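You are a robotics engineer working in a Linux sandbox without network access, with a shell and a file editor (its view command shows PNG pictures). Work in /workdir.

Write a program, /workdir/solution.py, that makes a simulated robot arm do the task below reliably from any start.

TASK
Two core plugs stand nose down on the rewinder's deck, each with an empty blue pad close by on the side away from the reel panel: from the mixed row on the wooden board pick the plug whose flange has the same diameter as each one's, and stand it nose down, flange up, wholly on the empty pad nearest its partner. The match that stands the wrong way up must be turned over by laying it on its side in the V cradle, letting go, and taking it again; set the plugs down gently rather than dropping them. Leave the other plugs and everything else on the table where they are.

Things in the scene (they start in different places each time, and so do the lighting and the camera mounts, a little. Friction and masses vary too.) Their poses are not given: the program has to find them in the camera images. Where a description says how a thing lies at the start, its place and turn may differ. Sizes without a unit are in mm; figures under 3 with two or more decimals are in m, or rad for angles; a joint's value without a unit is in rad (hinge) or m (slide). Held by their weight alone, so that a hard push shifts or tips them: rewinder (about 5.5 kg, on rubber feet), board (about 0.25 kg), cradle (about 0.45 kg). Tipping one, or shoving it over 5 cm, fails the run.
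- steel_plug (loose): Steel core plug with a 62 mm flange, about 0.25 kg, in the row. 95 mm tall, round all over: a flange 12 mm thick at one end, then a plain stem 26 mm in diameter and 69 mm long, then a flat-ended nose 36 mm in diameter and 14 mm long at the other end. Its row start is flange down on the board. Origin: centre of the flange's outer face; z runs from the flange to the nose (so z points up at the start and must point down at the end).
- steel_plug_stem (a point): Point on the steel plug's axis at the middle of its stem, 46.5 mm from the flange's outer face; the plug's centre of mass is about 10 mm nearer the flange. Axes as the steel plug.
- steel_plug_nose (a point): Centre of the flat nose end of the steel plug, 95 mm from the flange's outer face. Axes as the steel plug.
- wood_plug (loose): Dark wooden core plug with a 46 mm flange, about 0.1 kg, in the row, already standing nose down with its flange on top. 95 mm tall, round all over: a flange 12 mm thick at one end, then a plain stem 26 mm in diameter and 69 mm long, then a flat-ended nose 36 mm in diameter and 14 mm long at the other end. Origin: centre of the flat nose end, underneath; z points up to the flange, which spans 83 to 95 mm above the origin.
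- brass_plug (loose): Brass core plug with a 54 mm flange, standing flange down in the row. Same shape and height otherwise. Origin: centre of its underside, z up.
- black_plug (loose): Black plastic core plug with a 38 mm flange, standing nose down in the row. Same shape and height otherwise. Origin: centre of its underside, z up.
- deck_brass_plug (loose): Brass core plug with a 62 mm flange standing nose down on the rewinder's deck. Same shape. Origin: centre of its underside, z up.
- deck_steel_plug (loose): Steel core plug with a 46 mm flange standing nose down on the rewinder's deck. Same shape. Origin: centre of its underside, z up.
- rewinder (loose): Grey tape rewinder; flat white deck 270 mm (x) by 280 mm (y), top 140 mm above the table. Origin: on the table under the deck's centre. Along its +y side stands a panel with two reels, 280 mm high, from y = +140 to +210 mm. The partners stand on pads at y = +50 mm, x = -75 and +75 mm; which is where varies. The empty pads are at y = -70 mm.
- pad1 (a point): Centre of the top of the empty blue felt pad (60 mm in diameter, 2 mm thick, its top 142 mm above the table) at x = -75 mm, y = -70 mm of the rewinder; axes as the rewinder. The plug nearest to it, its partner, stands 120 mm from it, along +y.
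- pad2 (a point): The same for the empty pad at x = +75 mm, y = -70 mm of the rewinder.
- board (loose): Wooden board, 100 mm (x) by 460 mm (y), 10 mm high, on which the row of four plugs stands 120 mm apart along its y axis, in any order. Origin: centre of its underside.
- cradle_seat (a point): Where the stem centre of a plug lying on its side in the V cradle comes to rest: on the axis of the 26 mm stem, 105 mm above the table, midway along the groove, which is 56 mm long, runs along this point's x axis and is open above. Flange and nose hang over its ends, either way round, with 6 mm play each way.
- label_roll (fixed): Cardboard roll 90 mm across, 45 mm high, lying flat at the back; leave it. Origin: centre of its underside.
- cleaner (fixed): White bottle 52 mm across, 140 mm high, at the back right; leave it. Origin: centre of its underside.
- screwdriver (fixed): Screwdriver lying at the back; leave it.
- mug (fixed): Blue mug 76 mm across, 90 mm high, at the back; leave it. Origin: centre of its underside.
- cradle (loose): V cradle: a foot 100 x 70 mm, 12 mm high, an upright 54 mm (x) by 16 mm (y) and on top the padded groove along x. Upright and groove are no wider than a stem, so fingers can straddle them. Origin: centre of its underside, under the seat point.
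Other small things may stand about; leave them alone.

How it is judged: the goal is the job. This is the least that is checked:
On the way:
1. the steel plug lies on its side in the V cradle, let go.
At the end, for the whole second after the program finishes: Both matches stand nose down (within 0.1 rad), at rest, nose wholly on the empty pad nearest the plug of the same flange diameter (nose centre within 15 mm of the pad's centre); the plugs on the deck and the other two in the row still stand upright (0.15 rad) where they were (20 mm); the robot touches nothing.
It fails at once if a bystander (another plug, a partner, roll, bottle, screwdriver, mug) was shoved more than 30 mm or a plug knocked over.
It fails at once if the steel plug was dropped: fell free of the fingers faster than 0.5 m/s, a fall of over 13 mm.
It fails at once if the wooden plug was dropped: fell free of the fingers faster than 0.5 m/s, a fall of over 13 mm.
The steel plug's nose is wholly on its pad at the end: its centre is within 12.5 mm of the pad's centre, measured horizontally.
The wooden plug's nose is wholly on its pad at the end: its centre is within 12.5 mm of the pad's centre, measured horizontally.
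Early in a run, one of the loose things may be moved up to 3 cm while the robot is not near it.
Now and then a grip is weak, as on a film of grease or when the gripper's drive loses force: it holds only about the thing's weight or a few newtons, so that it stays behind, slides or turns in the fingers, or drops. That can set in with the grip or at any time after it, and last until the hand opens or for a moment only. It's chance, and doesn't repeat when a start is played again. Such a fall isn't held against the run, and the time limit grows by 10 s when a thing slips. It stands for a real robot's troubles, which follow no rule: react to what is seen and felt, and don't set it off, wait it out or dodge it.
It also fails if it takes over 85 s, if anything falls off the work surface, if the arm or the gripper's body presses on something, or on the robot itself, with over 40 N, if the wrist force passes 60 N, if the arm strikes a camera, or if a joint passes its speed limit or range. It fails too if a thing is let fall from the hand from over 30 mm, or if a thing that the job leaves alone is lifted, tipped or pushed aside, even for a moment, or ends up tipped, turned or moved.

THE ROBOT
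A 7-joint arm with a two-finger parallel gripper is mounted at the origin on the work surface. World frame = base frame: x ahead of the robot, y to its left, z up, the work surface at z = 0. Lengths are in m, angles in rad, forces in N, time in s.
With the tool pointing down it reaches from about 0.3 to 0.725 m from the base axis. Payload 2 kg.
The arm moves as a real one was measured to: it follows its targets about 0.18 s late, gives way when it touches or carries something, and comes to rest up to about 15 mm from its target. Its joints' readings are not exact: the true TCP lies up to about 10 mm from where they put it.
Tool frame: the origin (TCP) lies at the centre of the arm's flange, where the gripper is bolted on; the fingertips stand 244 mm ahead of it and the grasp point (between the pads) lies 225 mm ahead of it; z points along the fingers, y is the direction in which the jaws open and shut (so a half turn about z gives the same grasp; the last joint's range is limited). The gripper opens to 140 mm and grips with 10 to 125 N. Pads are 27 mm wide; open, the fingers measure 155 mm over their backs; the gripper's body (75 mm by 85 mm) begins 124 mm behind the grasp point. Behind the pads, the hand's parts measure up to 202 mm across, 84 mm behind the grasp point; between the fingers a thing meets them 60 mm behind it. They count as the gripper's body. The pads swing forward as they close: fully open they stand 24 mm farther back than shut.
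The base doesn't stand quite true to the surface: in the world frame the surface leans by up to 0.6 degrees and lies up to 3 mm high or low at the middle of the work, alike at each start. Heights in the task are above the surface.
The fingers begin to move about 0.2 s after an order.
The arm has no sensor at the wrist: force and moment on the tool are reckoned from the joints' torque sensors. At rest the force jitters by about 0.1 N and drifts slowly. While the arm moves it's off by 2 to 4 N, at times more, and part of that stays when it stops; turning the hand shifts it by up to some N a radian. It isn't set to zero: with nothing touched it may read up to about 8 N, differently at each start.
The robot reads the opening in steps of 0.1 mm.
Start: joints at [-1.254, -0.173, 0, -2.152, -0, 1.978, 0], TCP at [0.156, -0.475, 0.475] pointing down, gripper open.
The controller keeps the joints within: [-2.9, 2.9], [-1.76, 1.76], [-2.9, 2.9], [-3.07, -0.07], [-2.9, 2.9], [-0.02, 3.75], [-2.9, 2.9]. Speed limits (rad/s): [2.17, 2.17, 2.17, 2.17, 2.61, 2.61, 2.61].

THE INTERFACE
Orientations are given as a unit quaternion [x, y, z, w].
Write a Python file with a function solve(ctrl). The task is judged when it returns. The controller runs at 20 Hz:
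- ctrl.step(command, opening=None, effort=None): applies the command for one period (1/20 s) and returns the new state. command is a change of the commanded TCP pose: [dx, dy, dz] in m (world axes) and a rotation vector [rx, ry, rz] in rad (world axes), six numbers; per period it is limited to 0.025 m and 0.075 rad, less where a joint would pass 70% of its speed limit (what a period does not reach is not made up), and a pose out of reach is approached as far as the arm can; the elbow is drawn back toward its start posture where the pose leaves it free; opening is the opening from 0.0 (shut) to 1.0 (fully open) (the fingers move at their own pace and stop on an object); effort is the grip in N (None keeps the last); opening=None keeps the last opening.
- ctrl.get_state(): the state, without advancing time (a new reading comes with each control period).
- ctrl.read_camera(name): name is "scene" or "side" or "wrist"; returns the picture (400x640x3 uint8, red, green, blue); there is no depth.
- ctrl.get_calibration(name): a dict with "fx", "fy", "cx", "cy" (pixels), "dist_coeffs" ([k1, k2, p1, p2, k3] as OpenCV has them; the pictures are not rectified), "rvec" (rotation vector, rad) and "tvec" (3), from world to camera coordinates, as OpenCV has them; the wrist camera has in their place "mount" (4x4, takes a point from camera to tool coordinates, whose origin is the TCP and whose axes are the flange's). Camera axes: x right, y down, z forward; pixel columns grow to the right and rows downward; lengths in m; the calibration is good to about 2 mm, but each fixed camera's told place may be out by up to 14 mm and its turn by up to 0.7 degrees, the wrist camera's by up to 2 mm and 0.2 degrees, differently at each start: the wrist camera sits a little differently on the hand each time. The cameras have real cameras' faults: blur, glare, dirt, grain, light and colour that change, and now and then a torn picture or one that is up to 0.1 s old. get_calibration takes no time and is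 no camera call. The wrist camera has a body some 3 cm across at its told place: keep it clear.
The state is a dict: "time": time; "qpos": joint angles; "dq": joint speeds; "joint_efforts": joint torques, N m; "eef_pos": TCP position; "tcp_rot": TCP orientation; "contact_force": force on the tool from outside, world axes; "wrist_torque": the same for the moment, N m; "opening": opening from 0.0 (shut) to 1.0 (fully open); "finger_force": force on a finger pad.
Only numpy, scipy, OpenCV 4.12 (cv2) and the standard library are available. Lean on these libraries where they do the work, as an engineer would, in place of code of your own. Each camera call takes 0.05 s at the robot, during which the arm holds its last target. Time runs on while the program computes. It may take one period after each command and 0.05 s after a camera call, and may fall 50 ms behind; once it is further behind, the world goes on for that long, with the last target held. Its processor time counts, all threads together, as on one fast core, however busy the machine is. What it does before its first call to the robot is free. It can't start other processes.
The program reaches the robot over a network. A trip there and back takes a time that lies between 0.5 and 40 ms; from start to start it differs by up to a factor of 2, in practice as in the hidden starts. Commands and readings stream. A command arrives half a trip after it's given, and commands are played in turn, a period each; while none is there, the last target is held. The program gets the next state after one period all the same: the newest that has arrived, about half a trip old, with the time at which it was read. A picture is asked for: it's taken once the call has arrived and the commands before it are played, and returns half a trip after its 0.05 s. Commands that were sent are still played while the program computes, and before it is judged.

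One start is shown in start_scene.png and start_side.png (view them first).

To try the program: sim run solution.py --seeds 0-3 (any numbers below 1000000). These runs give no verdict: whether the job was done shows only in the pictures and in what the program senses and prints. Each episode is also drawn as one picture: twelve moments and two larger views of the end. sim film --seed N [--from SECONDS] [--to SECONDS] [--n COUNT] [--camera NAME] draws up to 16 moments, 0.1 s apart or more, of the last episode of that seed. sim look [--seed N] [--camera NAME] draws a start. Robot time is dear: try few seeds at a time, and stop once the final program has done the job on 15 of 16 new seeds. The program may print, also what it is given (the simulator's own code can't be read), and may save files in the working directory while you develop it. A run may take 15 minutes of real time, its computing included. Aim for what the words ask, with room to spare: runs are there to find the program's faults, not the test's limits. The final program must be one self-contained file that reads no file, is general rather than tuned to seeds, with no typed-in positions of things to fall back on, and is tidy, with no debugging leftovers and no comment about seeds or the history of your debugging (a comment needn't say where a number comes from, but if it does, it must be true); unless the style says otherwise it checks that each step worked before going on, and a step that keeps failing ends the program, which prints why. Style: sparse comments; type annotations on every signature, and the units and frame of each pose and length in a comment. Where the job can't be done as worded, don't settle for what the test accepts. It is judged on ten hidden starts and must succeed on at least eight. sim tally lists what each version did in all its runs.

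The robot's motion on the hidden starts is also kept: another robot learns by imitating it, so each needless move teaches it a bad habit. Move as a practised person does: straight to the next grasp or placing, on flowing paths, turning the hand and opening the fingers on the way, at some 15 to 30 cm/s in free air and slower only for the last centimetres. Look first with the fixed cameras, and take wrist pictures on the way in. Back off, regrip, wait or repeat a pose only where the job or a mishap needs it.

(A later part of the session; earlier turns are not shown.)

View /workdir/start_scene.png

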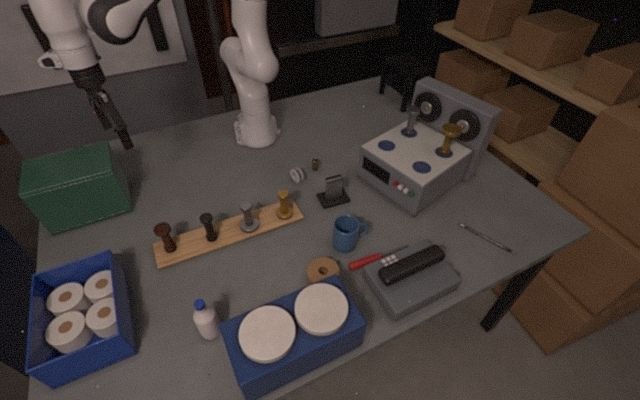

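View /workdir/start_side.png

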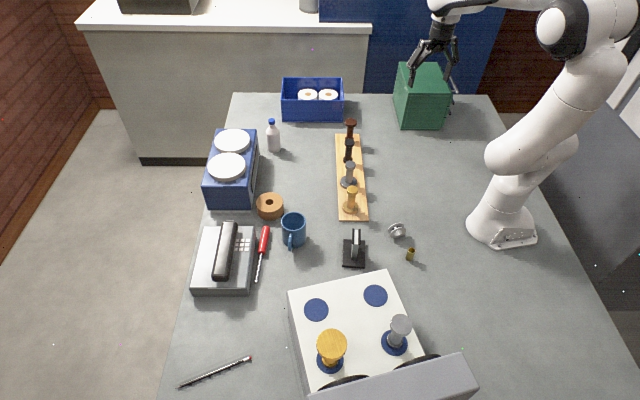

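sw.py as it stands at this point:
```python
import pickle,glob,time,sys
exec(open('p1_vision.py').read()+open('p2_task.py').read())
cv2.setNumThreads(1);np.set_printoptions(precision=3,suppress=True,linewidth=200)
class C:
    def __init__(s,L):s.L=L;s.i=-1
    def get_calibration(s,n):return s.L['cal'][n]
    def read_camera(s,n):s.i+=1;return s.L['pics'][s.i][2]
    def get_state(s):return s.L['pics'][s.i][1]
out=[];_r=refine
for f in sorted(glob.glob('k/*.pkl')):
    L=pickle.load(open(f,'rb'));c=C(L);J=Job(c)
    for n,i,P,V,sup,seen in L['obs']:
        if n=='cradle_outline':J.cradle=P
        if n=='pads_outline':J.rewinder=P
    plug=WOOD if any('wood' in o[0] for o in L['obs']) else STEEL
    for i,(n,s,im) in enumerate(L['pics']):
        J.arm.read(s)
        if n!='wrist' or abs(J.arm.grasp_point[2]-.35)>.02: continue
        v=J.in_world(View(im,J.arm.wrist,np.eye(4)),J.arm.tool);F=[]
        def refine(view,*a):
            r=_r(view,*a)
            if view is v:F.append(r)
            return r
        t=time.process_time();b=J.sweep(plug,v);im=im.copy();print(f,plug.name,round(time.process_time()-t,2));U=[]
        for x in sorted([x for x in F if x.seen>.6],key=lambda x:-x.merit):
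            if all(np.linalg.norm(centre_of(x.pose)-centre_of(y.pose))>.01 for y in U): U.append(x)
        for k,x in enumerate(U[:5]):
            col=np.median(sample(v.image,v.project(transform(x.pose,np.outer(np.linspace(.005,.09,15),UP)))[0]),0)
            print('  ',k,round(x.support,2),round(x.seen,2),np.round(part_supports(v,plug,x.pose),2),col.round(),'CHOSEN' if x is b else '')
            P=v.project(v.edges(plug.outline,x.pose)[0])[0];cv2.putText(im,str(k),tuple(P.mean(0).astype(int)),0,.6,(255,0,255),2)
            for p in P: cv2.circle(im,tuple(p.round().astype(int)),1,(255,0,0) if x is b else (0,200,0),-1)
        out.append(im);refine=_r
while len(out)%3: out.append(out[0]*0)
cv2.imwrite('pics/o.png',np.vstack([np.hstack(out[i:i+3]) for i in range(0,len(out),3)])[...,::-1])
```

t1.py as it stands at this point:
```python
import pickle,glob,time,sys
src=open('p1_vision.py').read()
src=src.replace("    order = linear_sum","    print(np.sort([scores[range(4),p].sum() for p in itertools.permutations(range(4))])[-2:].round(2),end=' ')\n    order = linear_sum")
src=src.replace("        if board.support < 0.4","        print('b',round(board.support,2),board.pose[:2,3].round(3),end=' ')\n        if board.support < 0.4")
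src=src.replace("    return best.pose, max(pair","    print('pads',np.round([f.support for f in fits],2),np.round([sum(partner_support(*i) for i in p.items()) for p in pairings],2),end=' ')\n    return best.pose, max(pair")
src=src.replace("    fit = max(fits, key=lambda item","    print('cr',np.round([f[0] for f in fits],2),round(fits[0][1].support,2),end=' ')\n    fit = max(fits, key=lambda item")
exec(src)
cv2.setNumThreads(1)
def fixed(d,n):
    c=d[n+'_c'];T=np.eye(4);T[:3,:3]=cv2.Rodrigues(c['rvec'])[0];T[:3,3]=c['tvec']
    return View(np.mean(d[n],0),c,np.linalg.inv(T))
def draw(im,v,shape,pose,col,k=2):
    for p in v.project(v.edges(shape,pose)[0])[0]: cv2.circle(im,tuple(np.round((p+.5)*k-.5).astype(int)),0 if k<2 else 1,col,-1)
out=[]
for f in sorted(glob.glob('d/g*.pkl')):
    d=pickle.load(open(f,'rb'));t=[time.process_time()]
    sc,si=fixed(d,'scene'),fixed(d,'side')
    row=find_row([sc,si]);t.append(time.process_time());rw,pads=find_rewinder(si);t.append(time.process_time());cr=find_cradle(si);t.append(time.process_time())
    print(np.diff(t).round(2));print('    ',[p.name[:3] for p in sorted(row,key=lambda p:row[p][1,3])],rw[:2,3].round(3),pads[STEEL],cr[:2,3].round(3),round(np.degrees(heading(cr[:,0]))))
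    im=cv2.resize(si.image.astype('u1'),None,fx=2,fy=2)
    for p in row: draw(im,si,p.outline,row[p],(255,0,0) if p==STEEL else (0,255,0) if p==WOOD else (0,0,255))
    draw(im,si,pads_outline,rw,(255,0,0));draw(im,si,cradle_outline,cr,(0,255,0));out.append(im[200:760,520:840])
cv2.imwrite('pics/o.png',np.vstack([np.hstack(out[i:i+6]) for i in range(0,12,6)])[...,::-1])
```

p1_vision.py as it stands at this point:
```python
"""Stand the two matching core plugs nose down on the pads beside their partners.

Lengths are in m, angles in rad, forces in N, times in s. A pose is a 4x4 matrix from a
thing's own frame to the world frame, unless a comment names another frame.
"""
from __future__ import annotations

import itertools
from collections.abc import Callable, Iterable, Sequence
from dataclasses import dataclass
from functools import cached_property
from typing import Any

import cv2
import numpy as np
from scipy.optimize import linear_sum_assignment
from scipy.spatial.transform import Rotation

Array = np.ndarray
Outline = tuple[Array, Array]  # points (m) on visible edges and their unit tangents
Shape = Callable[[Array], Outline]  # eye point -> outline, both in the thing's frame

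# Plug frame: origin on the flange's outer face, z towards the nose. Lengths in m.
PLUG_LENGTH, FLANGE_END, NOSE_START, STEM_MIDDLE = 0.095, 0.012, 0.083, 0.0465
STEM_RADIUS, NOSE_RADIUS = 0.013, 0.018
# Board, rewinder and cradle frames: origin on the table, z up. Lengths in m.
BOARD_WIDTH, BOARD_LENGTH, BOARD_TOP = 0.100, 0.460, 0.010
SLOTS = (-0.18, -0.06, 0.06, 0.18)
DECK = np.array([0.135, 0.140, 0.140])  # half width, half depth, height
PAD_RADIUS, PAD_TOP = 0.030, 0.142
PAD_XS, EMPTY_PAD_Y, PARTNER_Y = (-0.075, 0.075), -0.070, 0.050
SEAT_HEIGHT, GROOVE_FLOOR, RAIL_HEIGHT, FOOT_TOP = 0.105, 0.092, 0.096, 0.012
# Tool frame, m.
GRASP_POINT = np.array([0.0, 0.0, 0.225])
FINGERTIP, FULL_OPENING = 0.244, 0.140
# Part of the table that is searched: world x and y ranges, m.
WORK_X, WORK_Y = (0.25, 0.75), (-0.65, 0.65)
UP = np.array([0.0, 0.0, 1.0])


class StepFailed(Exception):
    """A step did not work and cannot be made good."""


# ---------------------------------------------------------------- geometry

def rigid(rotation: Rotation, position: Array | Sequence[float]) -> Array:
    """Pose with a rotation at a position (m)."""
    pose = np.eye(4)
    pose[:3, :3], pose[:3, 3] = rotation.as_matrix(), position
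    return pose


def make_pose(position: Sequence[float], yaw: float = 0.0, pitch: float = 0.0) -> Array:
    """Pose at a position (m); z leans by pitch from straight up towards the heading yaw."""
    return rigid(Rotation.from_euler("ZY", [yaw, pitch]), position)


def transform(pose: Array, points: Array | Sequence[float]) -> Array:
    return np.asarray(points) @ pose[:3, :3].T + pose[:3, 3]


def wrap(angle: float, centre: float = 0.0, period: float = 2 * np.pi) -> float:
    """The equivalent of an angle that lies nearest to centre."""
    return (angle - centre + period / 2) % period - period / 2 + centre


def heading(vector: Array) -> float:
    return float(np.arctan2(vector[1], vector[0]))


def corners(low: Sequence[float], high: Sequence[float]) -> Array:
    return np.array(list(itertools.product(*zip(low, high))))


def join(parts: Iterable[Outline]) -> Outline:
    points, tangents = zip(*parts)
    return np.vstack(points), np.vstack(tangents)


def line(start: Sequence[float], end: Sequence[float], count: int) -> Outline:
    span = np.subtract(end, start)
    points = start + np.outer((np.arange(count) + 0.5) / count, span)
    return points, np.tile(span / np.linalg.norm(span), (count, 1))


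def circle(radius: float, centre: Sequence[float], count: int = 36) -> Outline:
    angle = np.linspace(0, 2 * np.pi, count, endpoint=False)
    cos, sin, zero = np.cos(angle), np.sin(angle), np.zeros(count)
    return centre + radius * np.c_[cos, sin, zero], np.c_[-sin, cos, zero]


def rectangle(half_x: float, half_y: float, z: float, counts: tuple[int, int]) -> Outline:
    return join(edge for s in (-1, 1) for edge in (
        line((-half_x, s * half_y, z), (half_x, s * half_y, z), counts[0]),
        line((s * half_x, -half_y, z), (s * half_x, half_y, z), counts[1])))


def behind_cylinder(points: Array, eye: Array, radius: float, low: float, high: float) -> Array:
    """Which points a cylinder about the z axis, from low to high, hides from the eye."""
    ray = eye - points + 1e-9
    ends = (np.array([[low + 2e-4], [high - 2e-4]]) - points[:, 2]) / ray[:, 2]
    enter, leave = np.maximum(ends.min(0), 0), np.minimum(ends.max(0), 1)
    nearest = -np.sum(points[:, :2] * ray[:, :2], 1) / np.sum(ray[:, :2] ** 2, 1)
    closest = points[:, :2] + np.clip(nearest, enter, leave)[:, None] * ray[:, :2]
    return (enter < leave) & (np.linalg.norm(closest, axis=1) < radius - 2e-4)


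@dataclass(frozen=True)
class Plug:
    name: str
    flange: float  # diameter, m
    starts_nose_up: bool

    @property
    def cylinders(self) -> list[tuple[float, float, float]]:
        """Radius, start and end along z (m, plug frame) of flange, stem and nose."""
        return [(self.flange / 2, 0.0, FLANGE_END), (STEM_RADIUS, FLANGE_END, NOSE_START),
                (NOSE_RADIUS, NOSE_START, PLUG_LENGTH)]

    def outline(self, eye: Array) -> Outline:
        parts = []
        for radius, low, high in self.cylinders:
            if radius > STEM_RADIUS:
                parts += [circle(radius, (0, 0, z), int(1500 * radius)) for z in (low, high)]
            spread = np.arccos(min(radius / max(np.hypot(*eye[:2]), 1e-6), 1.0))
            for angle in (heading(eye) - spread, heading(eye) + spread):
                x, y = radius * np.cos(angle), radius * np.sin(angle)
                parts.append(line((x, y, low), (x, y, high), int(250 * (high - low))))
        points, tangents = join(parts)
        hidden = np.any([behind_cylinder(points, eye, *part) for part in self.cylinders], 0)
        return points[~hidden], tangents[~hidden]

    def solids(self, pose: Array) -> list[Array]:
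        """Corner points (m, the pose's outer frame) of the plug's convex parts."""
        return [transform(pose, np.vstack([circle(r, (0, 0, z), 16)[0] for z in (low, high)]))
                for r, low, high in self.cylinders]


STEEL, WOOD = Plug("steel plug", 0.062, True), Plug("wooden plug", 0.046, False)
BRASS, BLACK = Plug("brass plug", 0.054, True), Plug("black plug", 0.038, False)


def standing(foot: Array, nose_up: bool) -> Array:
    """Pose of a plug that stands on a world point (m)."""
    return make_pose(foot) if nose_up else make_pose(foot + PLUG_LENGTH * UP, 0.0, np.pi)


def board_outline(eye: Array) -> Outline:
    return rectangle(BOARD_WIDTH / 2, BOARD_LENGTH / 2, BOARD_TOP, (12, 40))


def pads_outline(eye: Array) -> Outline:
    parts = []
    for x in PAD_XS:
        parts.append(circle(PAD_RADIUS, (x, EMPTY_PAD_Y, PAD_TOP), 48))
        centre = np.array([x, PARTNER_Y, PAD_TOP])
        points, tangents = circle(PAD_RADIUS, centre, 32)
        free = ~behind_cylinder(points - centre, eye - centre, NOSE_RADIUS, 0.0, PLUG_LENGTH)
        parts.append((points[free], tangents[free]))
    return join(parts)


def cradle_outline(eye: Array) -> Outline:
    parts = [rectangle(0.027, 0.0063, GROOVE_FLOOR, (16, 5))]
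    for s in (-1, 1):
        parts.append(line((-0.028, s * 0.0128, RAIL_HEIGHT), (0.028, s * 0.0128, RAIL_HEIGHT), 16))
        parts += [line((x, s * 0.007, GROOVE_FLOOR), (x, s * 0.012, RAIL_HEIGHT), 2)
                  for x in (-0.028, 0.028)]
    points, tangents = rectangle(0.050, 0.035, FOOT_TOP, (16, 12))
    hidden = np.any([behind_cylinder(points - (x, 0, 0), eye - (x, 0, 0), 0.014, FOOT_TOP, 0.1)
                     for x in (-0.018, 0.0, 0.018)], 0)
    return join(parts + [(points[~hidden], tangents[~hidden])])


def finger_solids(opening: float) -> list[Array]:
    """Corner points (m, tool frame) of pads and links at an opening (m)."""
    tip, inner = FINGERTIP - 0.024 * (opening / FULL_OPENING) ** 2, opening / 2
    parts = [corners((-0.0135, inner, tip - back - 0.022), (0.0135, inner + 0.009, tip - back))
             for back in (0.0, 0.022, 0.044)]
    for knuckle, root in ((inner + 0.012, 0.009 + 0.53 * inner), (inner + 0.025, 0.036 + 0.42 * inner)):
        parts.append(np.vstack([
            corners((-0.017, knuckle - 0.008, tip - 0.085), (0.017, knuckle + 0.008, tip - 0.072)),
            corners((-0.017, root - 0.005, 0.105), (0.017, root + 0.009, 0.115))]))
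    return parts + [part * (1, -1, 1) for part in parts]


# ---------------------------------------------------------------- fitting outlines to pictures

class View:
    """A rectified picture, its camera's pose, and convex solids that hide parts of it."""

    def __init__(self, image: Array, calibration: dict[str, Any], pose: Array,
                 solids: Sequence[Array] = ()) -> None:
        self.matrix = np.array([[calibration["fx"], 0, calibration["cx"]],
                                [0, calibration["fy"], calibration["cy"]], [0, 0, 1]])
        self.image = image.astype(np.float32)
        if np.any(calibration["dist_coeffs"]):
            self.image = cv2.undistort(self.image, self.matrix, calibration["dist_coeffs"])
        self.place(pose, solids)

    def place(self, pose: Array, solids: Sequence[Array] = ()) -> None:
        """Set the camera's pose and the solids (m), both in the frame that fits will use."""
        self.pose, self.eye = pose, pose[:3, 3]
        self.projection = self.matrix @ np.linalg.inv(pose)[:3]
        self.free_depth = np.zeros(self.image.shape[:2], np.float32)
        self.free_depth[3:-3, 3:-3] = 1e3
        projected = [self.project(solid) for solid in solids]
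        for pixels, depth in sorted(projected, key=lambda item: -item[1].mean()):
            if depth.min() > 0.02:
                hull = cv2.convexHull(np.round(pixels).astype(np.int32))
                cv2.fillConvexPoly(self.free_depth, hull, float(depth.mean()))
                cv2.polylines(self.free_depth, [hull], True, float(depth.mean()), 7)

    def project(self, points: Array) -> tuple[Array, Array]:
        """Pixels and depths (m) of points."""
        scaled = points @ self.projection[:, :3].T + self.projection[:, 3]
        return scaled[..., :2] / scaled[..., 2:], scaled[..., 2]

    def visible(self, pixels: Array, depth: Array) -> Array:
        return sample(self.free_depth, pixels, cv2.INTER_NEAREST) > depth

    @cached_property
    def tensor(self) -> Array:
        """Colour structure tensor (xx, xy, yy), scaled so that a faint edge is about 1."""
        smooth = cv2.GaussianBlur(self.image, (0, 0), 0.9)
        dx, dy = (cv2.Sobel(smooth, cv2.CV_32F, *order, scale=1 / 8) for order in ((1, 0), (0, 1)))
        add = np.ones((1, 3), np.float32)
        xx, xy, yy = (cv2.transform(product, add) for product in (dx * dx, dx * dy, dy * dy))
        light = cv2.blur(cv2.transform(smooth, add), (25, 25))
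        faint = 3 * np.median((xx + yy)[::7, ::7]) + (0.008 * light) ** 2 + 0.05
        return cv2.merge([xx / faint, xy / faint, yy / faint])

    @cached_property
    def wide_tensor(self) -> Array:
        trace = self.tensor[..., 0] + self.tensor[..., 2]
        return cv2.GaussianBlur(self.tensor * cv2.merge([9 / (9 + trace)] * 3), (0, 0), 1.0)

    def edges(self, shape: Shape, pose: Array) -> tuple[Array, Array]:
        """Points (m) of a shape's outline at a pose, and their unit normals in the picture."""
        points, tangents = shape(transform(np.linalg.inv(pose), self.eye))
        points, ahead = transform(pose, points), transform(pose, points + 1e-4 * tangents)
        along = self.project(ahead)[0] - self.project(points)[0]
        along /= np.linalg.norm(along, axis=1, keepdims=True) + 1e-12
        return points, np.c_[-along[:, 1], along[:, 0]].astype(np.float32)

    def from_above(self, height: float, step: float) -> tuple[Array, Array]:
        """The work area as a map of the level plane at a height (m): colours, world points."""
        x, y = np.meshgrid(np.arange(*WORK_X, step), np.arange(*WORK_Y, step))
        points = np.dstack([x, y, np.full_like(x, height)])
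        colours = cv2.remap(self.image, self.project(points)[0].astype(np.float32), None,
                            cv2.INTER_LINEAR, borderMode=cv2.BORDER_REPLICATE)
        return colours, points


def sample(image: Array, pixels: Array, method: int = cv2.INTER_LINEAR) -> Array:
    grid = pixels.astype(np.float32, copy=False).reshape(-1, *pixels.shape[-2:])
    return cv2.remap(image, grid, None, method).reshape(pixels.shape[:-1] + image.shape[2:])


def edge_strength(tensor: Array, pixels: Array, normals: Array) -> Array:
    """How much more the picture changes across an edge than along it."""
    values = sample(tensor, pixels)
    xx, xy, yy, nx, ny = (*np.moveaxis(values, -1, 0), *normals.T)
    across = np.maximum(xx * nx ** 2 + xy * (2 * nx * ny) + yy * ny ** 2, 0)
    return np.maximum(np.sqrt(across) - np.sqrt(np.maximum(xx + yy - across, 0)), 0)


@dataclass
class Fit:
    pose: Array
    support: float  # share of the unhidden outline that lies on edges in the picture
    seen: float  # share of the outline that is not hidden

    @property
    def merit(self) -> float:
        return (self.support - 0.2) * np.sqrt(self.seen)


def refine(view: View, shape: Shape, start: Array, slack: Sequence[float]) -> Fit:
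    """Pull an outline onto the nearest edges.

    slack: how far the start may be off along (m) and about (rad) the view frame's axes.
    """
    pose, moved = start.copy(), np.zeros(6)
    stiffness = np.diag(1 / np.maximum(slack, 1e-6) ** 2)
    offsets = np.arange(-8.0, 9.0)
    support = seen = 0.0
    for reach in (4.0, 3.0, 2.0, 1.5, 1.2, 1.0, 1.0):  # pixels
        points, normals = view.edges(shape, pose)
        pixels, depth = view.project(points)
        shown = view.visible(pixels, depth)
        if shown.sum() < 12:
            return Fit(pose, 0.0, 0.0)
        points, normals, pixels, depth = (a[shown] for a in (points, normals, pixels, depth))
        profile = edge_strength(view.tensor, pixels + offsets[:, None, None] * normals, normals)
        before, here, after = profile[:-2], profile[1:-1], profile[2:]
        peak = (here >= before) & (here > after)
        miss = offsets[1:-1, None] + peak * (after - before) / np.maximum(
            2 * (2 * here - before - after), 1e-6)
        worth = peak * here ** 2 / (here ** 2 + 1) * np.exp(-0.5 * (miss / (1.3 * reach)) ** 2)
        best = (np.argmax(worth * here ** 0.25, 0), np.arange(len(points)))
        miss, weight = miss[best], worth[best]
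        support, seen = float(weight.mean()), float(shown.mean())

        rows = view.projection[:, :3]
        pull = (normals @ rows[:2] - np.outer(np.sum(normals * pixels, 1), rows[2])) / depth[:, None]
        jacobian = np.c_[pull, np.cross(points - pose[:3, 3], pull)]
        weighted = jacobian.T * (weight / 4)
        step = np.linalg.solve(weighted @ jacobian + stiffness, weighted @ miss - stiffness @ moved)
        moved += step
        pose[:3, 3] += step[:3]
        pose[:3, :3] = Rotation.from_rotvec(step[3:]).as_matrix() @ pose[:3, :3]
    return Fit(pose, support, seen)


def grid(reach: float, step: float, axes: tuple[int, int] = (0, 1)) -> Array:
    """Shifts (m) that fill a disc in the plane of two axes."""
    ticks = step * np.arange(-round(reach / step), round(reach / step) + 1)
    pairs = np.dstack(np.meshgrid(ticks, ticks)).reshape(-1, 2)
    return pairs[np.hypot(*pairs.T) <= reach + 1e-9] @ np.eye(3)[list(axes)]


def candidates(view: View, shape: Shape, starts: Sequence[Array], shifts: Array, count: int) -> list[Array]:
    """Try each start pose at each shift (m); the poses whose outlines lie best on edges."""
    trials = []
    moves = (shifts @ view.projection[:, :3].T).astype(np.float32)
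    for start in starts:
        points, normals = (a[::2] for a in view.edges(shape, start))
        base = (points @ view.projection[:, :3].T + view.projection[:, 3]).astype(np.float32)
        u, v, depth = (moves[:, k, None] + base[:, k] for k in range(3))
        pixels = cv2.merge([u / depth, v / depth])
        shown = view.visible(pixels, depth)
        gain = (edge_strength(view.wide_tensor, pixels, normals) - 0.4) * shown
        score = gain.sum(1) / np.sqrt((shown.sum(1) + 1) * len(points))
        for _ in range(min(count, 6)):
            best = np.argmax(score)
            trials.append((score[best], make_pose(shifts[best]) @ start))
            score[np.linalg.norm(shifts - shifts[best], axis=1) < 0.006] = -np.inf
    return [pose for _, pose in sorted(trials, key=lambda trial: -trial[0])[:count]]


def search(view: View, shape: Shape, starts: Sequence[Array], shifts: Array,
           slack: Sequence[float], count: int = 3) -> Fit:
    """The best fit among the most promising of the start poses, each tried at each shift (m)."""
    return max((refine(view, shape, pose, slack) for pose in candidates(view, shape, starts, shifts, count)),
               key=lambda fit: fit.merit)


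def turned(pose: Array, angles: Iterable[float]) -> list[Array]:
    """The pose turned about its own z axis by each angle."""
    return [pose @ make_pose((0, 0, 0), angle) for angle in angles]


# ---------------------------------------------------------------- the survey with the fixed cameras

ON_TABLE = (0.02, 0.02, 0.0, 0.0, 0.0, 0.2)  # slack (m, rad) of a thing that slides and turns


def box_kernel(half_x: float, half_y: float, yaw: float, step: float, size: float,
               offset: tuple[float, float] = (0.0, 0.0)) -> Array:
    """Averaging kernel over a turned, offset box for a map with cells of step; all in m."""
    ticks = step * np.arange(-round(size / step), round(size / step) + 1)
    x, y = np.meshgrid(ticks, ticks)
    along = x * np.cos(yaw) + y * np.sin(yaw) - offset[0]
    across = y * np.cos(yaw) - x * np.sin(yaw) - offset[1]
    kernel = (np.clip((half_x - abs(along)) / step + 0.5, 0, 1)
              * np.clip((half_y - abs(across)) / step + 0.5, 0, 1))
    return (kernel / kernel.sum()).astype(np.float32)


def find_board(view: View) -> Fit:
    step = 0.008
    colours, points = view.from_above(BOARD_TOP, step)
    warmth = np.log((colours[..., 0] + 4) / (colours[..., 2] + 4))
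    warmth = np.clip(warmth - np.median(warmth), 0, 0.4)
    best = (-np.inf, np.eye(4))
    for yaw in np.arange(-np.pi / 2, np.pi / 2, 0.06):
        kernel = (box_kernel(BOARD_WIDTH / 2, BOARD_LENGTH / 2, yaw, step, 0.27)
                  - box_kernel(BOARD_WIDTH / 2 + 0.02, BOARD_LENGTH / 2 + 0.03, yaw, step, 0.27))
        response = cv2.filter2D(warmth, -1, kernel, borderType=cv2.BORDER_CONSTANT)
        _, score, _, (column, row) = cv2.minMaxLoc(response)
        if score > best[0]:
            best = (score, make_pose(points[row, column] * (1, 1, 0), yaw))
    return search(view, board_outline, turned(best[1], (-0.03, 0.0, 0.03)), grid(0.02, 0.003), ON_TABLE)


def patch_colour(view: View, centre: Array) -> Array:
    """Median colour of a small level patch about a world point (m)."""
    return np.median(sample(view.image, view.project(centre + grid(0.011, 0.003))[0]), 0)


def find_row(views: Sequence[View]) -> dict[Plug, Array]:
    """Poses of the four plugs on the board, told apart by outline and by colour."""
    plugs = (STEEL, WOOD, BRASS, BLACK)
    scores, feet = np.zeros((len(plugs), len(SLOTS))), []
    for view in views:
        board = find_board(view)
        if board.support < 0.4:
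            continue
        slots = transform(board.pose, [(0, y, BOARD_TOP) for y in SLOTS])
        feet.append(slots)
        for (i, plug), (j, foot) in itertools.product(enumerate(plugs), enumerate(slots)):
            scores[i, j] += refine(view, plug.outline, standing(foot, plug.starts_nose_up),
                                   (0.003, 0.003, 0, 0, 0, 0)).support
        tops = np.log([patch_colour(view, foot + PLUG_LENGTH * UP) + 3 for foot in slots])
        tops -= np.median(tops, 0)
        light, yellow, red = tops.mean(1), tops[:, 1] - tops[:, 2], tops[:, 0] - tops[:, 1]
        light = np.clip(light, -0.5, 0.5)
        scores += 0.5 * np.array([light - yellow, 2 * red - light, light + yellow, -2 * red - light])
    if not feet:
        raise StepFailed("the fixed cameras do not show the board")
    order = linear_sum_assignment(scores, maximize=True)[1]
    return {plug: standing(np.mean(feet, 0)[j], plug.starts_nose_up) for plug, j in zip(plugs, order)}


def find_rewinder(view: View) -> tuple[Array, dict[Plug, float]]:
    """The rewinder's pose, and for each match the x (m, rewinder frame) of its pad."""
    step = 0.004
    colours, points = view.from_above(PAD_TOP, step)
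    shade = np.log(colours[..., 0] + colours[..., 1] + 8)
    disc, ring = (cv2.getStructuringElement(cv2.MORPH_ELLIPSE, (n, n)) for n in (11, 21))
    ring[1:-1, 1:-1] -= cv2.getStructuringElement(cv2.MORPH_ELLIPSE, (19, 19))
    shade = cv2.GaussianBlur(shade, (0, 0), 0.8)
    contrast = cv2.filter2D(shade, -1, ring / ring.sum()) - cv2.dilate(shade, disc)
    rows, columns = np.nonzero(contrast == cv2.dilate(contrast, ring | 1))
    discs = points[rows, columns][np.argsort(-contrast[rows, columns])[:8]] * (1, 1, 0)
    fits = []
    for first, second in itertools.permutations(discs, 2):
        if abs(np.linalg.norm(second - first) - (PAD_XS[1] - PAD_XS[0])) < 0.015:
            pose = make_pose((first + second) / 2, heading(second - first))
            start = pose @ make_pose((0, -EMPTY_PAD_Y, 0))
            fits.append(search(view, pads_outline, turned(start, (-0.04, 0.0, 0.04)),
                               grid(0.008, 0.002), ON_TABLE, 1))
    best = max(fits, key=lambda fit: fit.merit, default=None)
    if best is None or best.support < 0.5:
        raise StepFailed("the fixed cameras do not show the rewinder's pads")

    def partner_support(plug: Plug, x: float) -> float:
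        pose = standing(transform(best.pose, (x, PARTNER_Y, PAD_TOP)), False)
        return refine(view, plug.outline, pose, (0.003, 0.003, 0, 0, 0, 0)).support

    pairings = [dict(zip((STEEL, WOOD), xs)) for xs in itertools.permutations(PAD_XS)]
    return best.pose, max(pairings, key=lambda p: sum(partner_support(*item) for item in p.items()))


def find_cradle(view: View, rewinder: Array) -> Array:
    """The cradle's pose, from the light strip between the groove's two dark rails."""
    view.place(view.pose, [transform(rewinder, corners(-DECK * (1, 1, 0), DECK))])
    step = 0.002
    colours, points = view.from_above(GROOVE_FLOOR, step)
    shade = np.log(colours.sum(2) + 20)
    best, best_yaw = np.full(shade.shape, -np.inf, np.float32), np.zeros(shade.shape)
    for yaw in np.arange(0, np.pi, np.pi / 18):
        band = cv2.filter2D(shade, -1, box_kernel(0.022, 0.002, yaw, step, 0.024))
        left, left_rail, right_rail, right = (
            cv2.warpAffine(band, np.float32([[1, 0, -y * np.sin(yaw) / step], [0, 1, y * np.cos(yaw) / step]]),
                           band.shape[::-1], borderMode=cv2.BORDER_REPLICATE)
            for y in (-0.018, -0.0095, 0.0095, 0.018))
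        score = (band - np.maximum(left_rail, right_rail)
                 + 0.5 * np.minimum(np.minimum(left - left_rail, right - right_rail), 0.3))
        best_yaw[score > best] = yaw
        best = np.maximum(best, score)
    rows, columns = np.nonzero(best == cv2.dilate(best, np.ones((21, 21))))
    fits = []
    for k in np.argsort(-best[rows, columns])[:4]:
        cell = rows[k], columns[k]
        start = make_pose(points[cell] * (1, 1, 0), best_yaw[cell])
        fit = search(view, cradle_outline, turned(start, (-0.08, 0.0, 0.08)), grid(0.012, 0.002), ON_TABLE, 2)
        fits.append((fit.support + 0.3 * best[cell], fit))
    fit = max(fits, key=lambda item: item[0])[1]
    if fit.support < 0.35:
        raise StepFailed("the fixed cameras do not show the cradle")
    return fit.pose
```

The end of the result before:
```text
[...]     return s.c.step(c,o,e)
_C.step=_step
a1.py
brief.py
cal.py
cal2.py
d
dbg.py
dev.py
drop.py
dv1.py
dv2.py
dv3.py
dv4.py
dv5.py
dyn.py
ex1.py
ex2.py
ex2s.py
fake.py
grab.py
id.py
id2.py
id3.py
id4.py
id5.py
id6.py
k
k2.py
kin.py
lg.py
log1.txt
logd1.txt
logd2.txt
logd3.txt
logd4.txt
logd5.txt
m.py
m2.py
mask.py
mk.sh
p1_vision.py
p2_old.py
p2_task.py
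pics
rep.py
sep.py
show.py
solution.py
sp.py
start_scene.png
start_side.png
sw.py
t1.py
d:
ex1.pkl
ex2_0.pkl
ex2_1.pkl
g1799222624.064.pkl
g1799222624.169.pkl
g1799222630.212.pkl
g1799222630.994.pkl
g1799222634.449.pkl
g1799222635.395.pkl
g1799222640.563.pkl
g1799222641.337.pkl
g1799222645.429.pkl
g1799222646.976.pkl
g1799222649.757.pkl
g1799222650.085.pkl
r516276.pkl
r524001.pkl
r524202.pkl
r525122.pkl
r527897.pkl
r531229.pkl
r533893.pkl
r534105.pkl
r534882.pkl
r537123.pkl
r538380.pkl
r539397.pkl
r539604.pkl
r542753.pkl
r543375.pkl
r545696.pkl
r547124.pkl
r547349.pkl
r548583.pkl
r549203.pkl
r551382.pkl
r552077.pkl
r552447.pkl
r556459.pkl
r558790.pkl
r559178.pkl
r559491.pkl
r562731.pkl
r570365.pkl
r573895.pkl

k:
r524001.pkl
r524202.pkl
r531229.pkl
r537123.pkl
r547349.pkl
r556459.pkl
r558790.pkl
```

```bash
cd /workdir && export OMP_NUM_THREADS=1 OPENBLAS_NUM_THREADS=1
sed -i 's/find_cradle(si)/find_cradle(si,rw)/' t1.py
python3 t1.py > t1_old.txt 2>&1
sed -i 's/(0.008 \* light)/(0.004 * light)/' p1_vision.py
python3 t1.py > t1_new.txt 2>&1
cat t1_old.txt; echo; cat t1_new.txt
python3 - <<'E'
s=open('sw.py').read()
s=s.replace("out=[];_r=refine","""def part_supports(view,plug,pose):
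    points, normals = view.edges(plug.outline, pose)
    nearby = view.project(points)[0] + np.array([-1, 0, 1])[:, None, None] * normals
    strength = edge_strength(view.tensor, nearby, normals).max(0)
    offsets, axis = points - pose[:3, 3], pose[:3, 2]
    part = np.digitize(offsets @ axis, [FLANGE_END + 1e-4, NOSE_START - 1e-4])
    part += 3 * (offsets @ np.cross(axis, view.eye - pose[:3, 3]) > 0)
    return np.bincount(part, strength ** 2 / (strength ** 2 + 1), 6) / np.maximum(np.bincount(part, None, 6), 1)
out=[];_r=refine""")
s=s.replace("U[:5]","U[:3]")
open('sw.py','w').write(s)
E
python3 sw.py
```

```text
b 0.72 [ 0.496 -0.296] b 0.82 [ 0.508 -0.284] [6.27 7.44] pads [0.87 0.65 0.5  0.48] [0.67 1.4 ] cr [1.18 0.64 0.6  0.54] 0.8 [0.54 0.12 0.35]
     ['ste', 'woo', 'bra', 'bla'] [0.48  0.401] 0.075 [0.393 0.184] 109
b 0.79 [ 0.502 -0.299] b 0.91 [ 0.485 -0.301] [5.9  7.21] pads [0.61 0.9  0.28 0.31] [0.72 1.39] cr [1.12 0.48 0.48 0.44] 0.75 [0.48 0.1  0.37]
     ['ste', 'woo', 'bla', 'bra'] [0.458 0.365] 0.075 [0.429 0.143] 94
b 0.73 [ 0.598 -0.265] b 0.87 [ 0.598 -0.267] [6.2  7.47] pads [0.93 0.47 0.7  0.67 0.59 0.63] [0.86 1.42] cr [1.1  0.62 0.13 0.47] 0.76 [0.51 0.12 0.36]
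     ['bla', 'bra', 'ste', 'woo'] [0.521 0.34 ] 0.075 [0.457 0.03 ] 99
b 0.78 [ 0.57  -0.226] b 0.88 [ 0.591 -0.22 ] [6.5 7.8] pads [0.9  0.47 0.66 0.52 0.25 0.26] [0.87 1.44] cr [1.04 0.74 0.45 0.41] 0.7 [0.51 0.12 0.32]
     ['bra', 'bla', 'ste', 'woo'] [0.524 0.312] 0.075 [0.492 0.088] 96
b 0.67 [ 0.421 -0.171] b 0.83 [ 0.443 -0.169] [6.7 7.7] pads [0.68 0.92 0.33 0.22] [0.68 1.31] cr [1.07 0.63 0.54 0.47] 0.68 [0.43 0.08 0.3 ]
     ['bra', 'bla', 'ste', 'woo'] [0.466 0.383] 0.075 [0.497 0.149] 89
b 0.77 [ 0.51  -0.257] b 0.81 [ 0.517 -0.245] [6.1  7.42] pads [0.64 0.86 0.47 0.51] [1.27 0.65] cr [1.04 0.55 0.45 0.46] 0.76 [0.46 0.09 0.31]
     ['bla', 'ste', 'bra', 'woo'] [0.505 0.35 ] -0.075 [0.443 0.08 ] 77
b 0.72 [ 0.502 -0.221] b 0.84 [ 0.502 -0.212] [7.15 8.34] pads [0.69 0.92 0.31 0.27] [1.23 0.78] cr [1.1  0.56 0.55 0.59] 0.77 [0.45 0.11 0.35]
     ['woo', 'bla', 'bra', 'ste'] [0.483 0.358] -0.075 [0.448 0.109] 108
b 0.71 [ 0.535 -0.217] b 0.85 [ 0.552 -0.221] [6.04 7.24] pads [0.92 0.69] [0.67 1.43] cr [1.07 0.56 0.58 0.47] 0.79 [0.51 0.09 0.35]
     ['woo', 'ste', 'bra', 'bla'] [0.531 0.373] 0.075 [0.481 0.108] 105
b 0.71 [ 0.533 -0.185] b 0.83 [ 0.505 -0.198] [6.67 7.85] pads [0.94 0.68 0.23 0.32] [1.24 0.81] cr [1.1  0.67 0.52 0.45] 0.8 [0.49 0.09 0.35]
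     ['ste', 'woo', 'bra', 'bla'] [0.487 0.353] -0.075 [0.416 0.117] 102
b 0.82 [ 0.545 -0.206] b 0.76 [ 0.557 -0.182] [6.57 7.67] pads [0.65 0.67 0.52 0.78 0.66 0.48] [1.32 0.73] cr [1.17 0.49 0.4  0.71] 0.79 [0.62 0.12 0.42]
     ['woo', 'bra', 'ste', 'bla'] [0.539 0.395] -0.075 [0.464 0.157] 111
b 0.75 [ 0.516 -0.194] b 0.89 [ 0.518 -0.189] [6.22 7.35] pads [0.7  0.93] [0.75 1.47] cr [1.11 0.47 0.5  0.51] 0.75 [0.81 0.22 0.37]
     ['bra', 'woo', 'ste', 'bla'] [0.485 0.404] 0.075 [0.417 0.143] 79
b 0.66 [ 0.515 -0.316] b 0.81 [ 0.544 -0.31 ] [6.72 7.64] pads [0.66 0.96 0.23 0.27] [1.33 0.69] cr [1.07 0.56 0.51 0.62] 0.74 [0.58 0.09 0.34]
     ['bra', 'woo', 'ste', 'bla'] [0.506 0.373] -0.075 [0.472 0.145] 78

b 0.74 [ 0.496 -0.296] b 0.84 [ 0.508 -0.284] [6.4  7.58] pads [0.88 0.66 0.51 0.49] [0.71 1.44] cr [1.19 0.65 0.6  0.56] 0.81 [0.45 0.08 0.32]
     ['ste', 'woo', 'bra', 'bla'] [0.48  0.401] 0.075 [0.393 0.184] 109
b 0.8 [ 0.502 -0.299] b 0.92 [ 0.485 -0.3  ] [6.01 7.32] pads [0.62 0.9  0.31 0.33] [0.76 1.45] cr [1.13 0.48 0.5  0.45] 0.76 [0.45 0.1  0.31]
     ['ste', 'woo', 'bla', 'bra'] [0.458 0.365] 0.075 [0.429 0.143] 94
b 0.74 [ 0.598 -0.265] b 0.88 [ 0.598 -0.267] [6.33 7.61] pads [0.93 0.48 0.71 0.67 0.6  0.63] [0.89 1.46] cr [1.1  0.63 0.13 0.48] 0.77 [0.43 0.11 0.32]
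     ['bla', 'bra', 'ste', 'woo'] [0.521 0.34 ] 0.075 [0.457 0.03 ] 99
b 0.79 [ 0.57  -0.226] b 0.9 [ 0.591 -0.22 ] [6.63 7.93] pads [0.91 0.48 0.68 0.52 0.26 0.27] [0.92 1.49] cr [1.05 0.76 0.49 0.44] 0.71 [0.46 0.1  0.32]
     ['bra', 'bla', 'ste', 'woo'] [0.524 0.312] 0.075 [0.492 0.088] 96
b 0.69 [ 0.421 -0.171] b 0.85 [ 0.443 -0.169] [6.77 7.77] pads [0.68 0.92 0.34 0.23] [0.71 1.35] cr [1.07 0.63 0.54 0.47] 0.68 [0.46 0.1  0.32]
     ['bra', 'bla', 'ste', 'woo'] [0.466 0.383] 0.075 [0.497 0.149] 89
b 0.78 [ 0.51  -0.257] b 0.86 [ 0.517 -0.245] [6.23 7.56] pads [0.65 0.87 0.48 0.52] [1.38 0.73] cr [1.06 0.56 0.46 0.47] 0.77 [0.46 0.09 0.32]
     ['bla', 'ste', 'bra', 'woo'] [0.505 0.35 ] -0.075 [0.442 0.08 ] 77
b 0.74 [ 0.502 -0.221] b 0.86 [ 0.502 -0.213] [7.26 8.46] pads [0.71 0.93 0.33 0.26] [1.33 0.82] cr [1.11 0.59 0.55 0.63] 0.77 [0.43 0.09 0.34]
     ['woo', 'bla', 'bra', 'ste'] [0.483 0.358] -0.075 [0.448 0.109] 108
b 0.71 [ 0.535 -0.217] b 0.89 [ 0.552 -0.221] [6.15 7.35] pads [0.93 0.71] [0.71 1.49] cr [1.08 0.57 0.59 0.48] 0.81 [0.62 0.1  0.39]
     ['woo', 'ste', 'bra', 'bla'] [0.531 0.373] 0.075 [0.481 0.108] 105
b 0.73 [ 0.533 -0.185] b 0.86 [ 0.505 -0.199] [6.79 7.98] pads [0.95 0.69 0.24 0.33] [1.33 0.85] cr [1.11 0.68 0.53 0.45] 0.81 [0.46 0.09 0.31]
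     ['ste', 'woo', 'bra', 'bla'] [0.487 0.353] -0.075 [0.416 0.117] 102
b 0.83 [ 0.545 -0.206] b 0.78 [ 0.557 -0.182] [6.7  7.81] pads [0.65 0.69 0.56 0.79 0.67 0.51] [1.36 0.77] cr [1.18 0.49 0.43 0.76] 0.8 [0.47 0.1  0.3 ]
     ['woo', 'bra', 'ste', 'bla'] [0.539 0.395] -0.075 [0.464 0.157] 111
b 0.77 [ 0.516 -0.194] b 0.91 [ 0.518 -0.189] [6.34 7.47] pads [0.71 0.94] [0.78 1.51] cr [1.12 0.48 0.51 0.54] 0.76 [0.46 0.07 0.31]
     ['bra', 'woo', 'ste', 'bla'] [0.485 0.404] 0.075 [0.417 0.142] 79
b 0.67 [ 0.515 -0.316] b 0.86 [ 0.545 -0.297] [6.69 7.58] pads [0.67 0.96 0.24 0.28] [1.41 0.72] cr [1.08 0.57 0.52 0.63] 0.75 [0.44 0.08 0.31]
     ['bra', 'woo', 'ste', 'bla'] [0.506 0.373] -0.075 [0.472 0.144] 78
k/r524001.pkl wooden plug 1.4
   0 0.7 1.0 [0.81 0.78 0.67 0.78 0.99 0.81] [153. 116. 100.] CHOSEN
   1 0.54 1.0 [0.56 0.84 0.58 0.7  0.8  0.43] [255. 255. 255.] 
   2 0.54 1.0 [0.63 0.79 0.54 0.58 0.96 0.51] [79. 73. 71.] 
k/r524202.pkl steel plug 1.35
   0 0.46 1.0 [0.64 0.47 0.59 0.46 0.43 0.34] [175. 186. 179.] 
   1 0.43 1.0 [0.7  0.01 0.32 0.62 0.53 0.29] [87. 92. 85.] 
   2 0.38 1.0 [0.62 0.48 0.07 0.62 0.02 0.04] [160. 169. 160.] 
k/r524202.pkl steel plug 1.26
   0 0.58 1.0 [0.83 0.   0.   0.92 0.   0.  ] [54. 65. 87.] 
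   1 0.48 1.0 [0.8  0.   0.   0.54 0.   0.  ] [60. 68. 84.] 
   2 0.41 1.0 [0.59 0.29 0.26 0.7  0.08 0.31] [192. 163. 122.] 
k/r524202.pkl steel plug 1.24
   0 0.39 0.65 [0.5  0.22 0.   0.3  0.41 0.  ] [68. 66. 59.] 
   1 0.39 0.65 [0.32 0.15 0.   0.57 0.42 0.  ] [22. 24. 20.] 
   2 0.35 0.94 [0.63 0.12 0.06 0.61 0.02 0.02] [159. 166. 164.] 
k/r524202.pkl steel plug 1.49
   0 0.33 0.82 [0.67 0.27 0.23 0.15 0.   0.11] [123. 119. 111.] 
   1 0.31 0.67 [0.09 0.55 0.04 0.06 0.97 0.25] [200. 172. 123.] 
   2 0.26 1.0 [0.62 0.23 0.13 0.34 0.33 0.24] [121. 129. 118.] 
k/r524202.pkl steel plug 1.48
   0 0.39 1.0 [0.54 0.02 0.47 0.57 0.19 0.41] [203. 169. 100.] 
   1 0.39 1.0 [0.58 0.02 0.27 0.66 0.24 0.26] [208. 180. 134.] 
   2 0.39 1.0 [0.55 0.38 0.31 0.54 0.04 0.43] [111.  93.  94.] 
k/r531229.pkl wooden plug 2.0
   0 0.68 1.0 [0.82 0.78 0.74 0.79 0.96 0.69] [210. 211. 216.] CHOSEN
   1 0.66 1.0 [0.7  0.   0.   0.83 0.   0.  ] [255. 255. 255.] 
   2 0.58 0.9 [0.49 0.69 0.56 0.63 0.85 0.37] [208. 210. 215.] 
k/r537123.pkl steel plug 2.04
   0 0.55 0.96 [0.96 0.   0.78 0.91 0.   0.64] [ 68.  82. 108.] 
   1 0.5 1.0 [0.98 0.47 0.27 0.75 0.62 0.23] [219. 212. 217.] 
   2 0.49 1.0 [0.77 0.24 0.71 0.95 0.57 0.65] [ 64.  81. 102.] 
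k/r547349.pkl steel plug 1.23
   0 0.52 1.0 [0.98 0.   0.02 0.98 0.   0.02] [72. 81. 91.] 
   1 0.47 1.0 [0.91 0.07 0.1  0.95 0.03 0.04] [109. 112. 112.] 
   2 0.46 1.0 [0.93 0.02 0.04 0.93 0.02 0.04] [127. 127. 125.] 
k/r547349.pkl steel plug 1.84
   0 0.59 1.0 [0.98 0.   0.24 0.98 0.   0.26] [126. 133. 152.] 
   1 0.55 0.79 [0.77 0.06 0.4  0.89 0.28 0.12] [123. 122. 120.] 
   2 0.5 0.84 [0.85 0.03 0.45 0.88 0.02 0.02] [126. 127. 124.] 
k/r547349.pkl steel plug 1.77
   0 0.43 1.0 [0.82 0.05 0.02 0.79 0.02 0.09] [110. 113. 113.] 
   1 0.42 1.0 [0.81 0.05 0.03 0.76 0.03 0.06] [106. 111. 115.] 
   2 0.41 1.0 [0.26 0.99 0.17 0.81 0.38 0.08] [213. 213. 203.] 
k/r547349.pkl steel plug 1.16
   0 0.41 1.0 [0.86 0.47 0.59 0.19 0.99 0.28] [198. 169. 136.] 
   1 0.4 0.87 [0.56 0.72 0.44 0.5  0.76 0.27] [108.  88.  80.] 
   2 0.38 1.0 [0.47 0.44 0.69 0.5  0.84 0.38] [91. 87. 81.] 
k/r547349.pkl steel plug 1.33
   0 0.67 0.65 [0.84 0.   0.   0.39 0.   0.  ] [67. 72. 82.] 
   1 0.55 1.0 [0.86 0.33 0.66 0.82 0.12 0.5 ] [161. 137. 107.] 
   2 0.54 1.0 [0.79 0.36 0.54 0.81 0.02 0.7 ] [116.  96.  86.] 
k/r556459.pkl steel plug 1.25
   0 0.7 1.0 [0.83 0.82 0.66 0.69 0.75 0.75] [189. 171. 164.] CHOSEN
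   1 0.57 1.0 [0.82 0.58 0.62 0.63 0.45 0.58] [229. 175. 123.] 
   2 0.53 1.0 [0.88 0.4  0.37 0.9  0.   0.31] [229. 174. 122.] 
k/r558790.pkl steel plug 1.89
   0 0.49 0.87 [0.99 0.   0.25 0.57 0.   0.16] [132. 146. 170.] 
   1 0.45 0.97 [0.98 0.04 0.06 0.85 0.01 0.01] [122. 129. 137.] 
   2 0.41 0.97 [0.27 0.99 0.43 0.69 0.29 0.4 ] [159. 130. 100.]
```

View /workdir/pics/o.png

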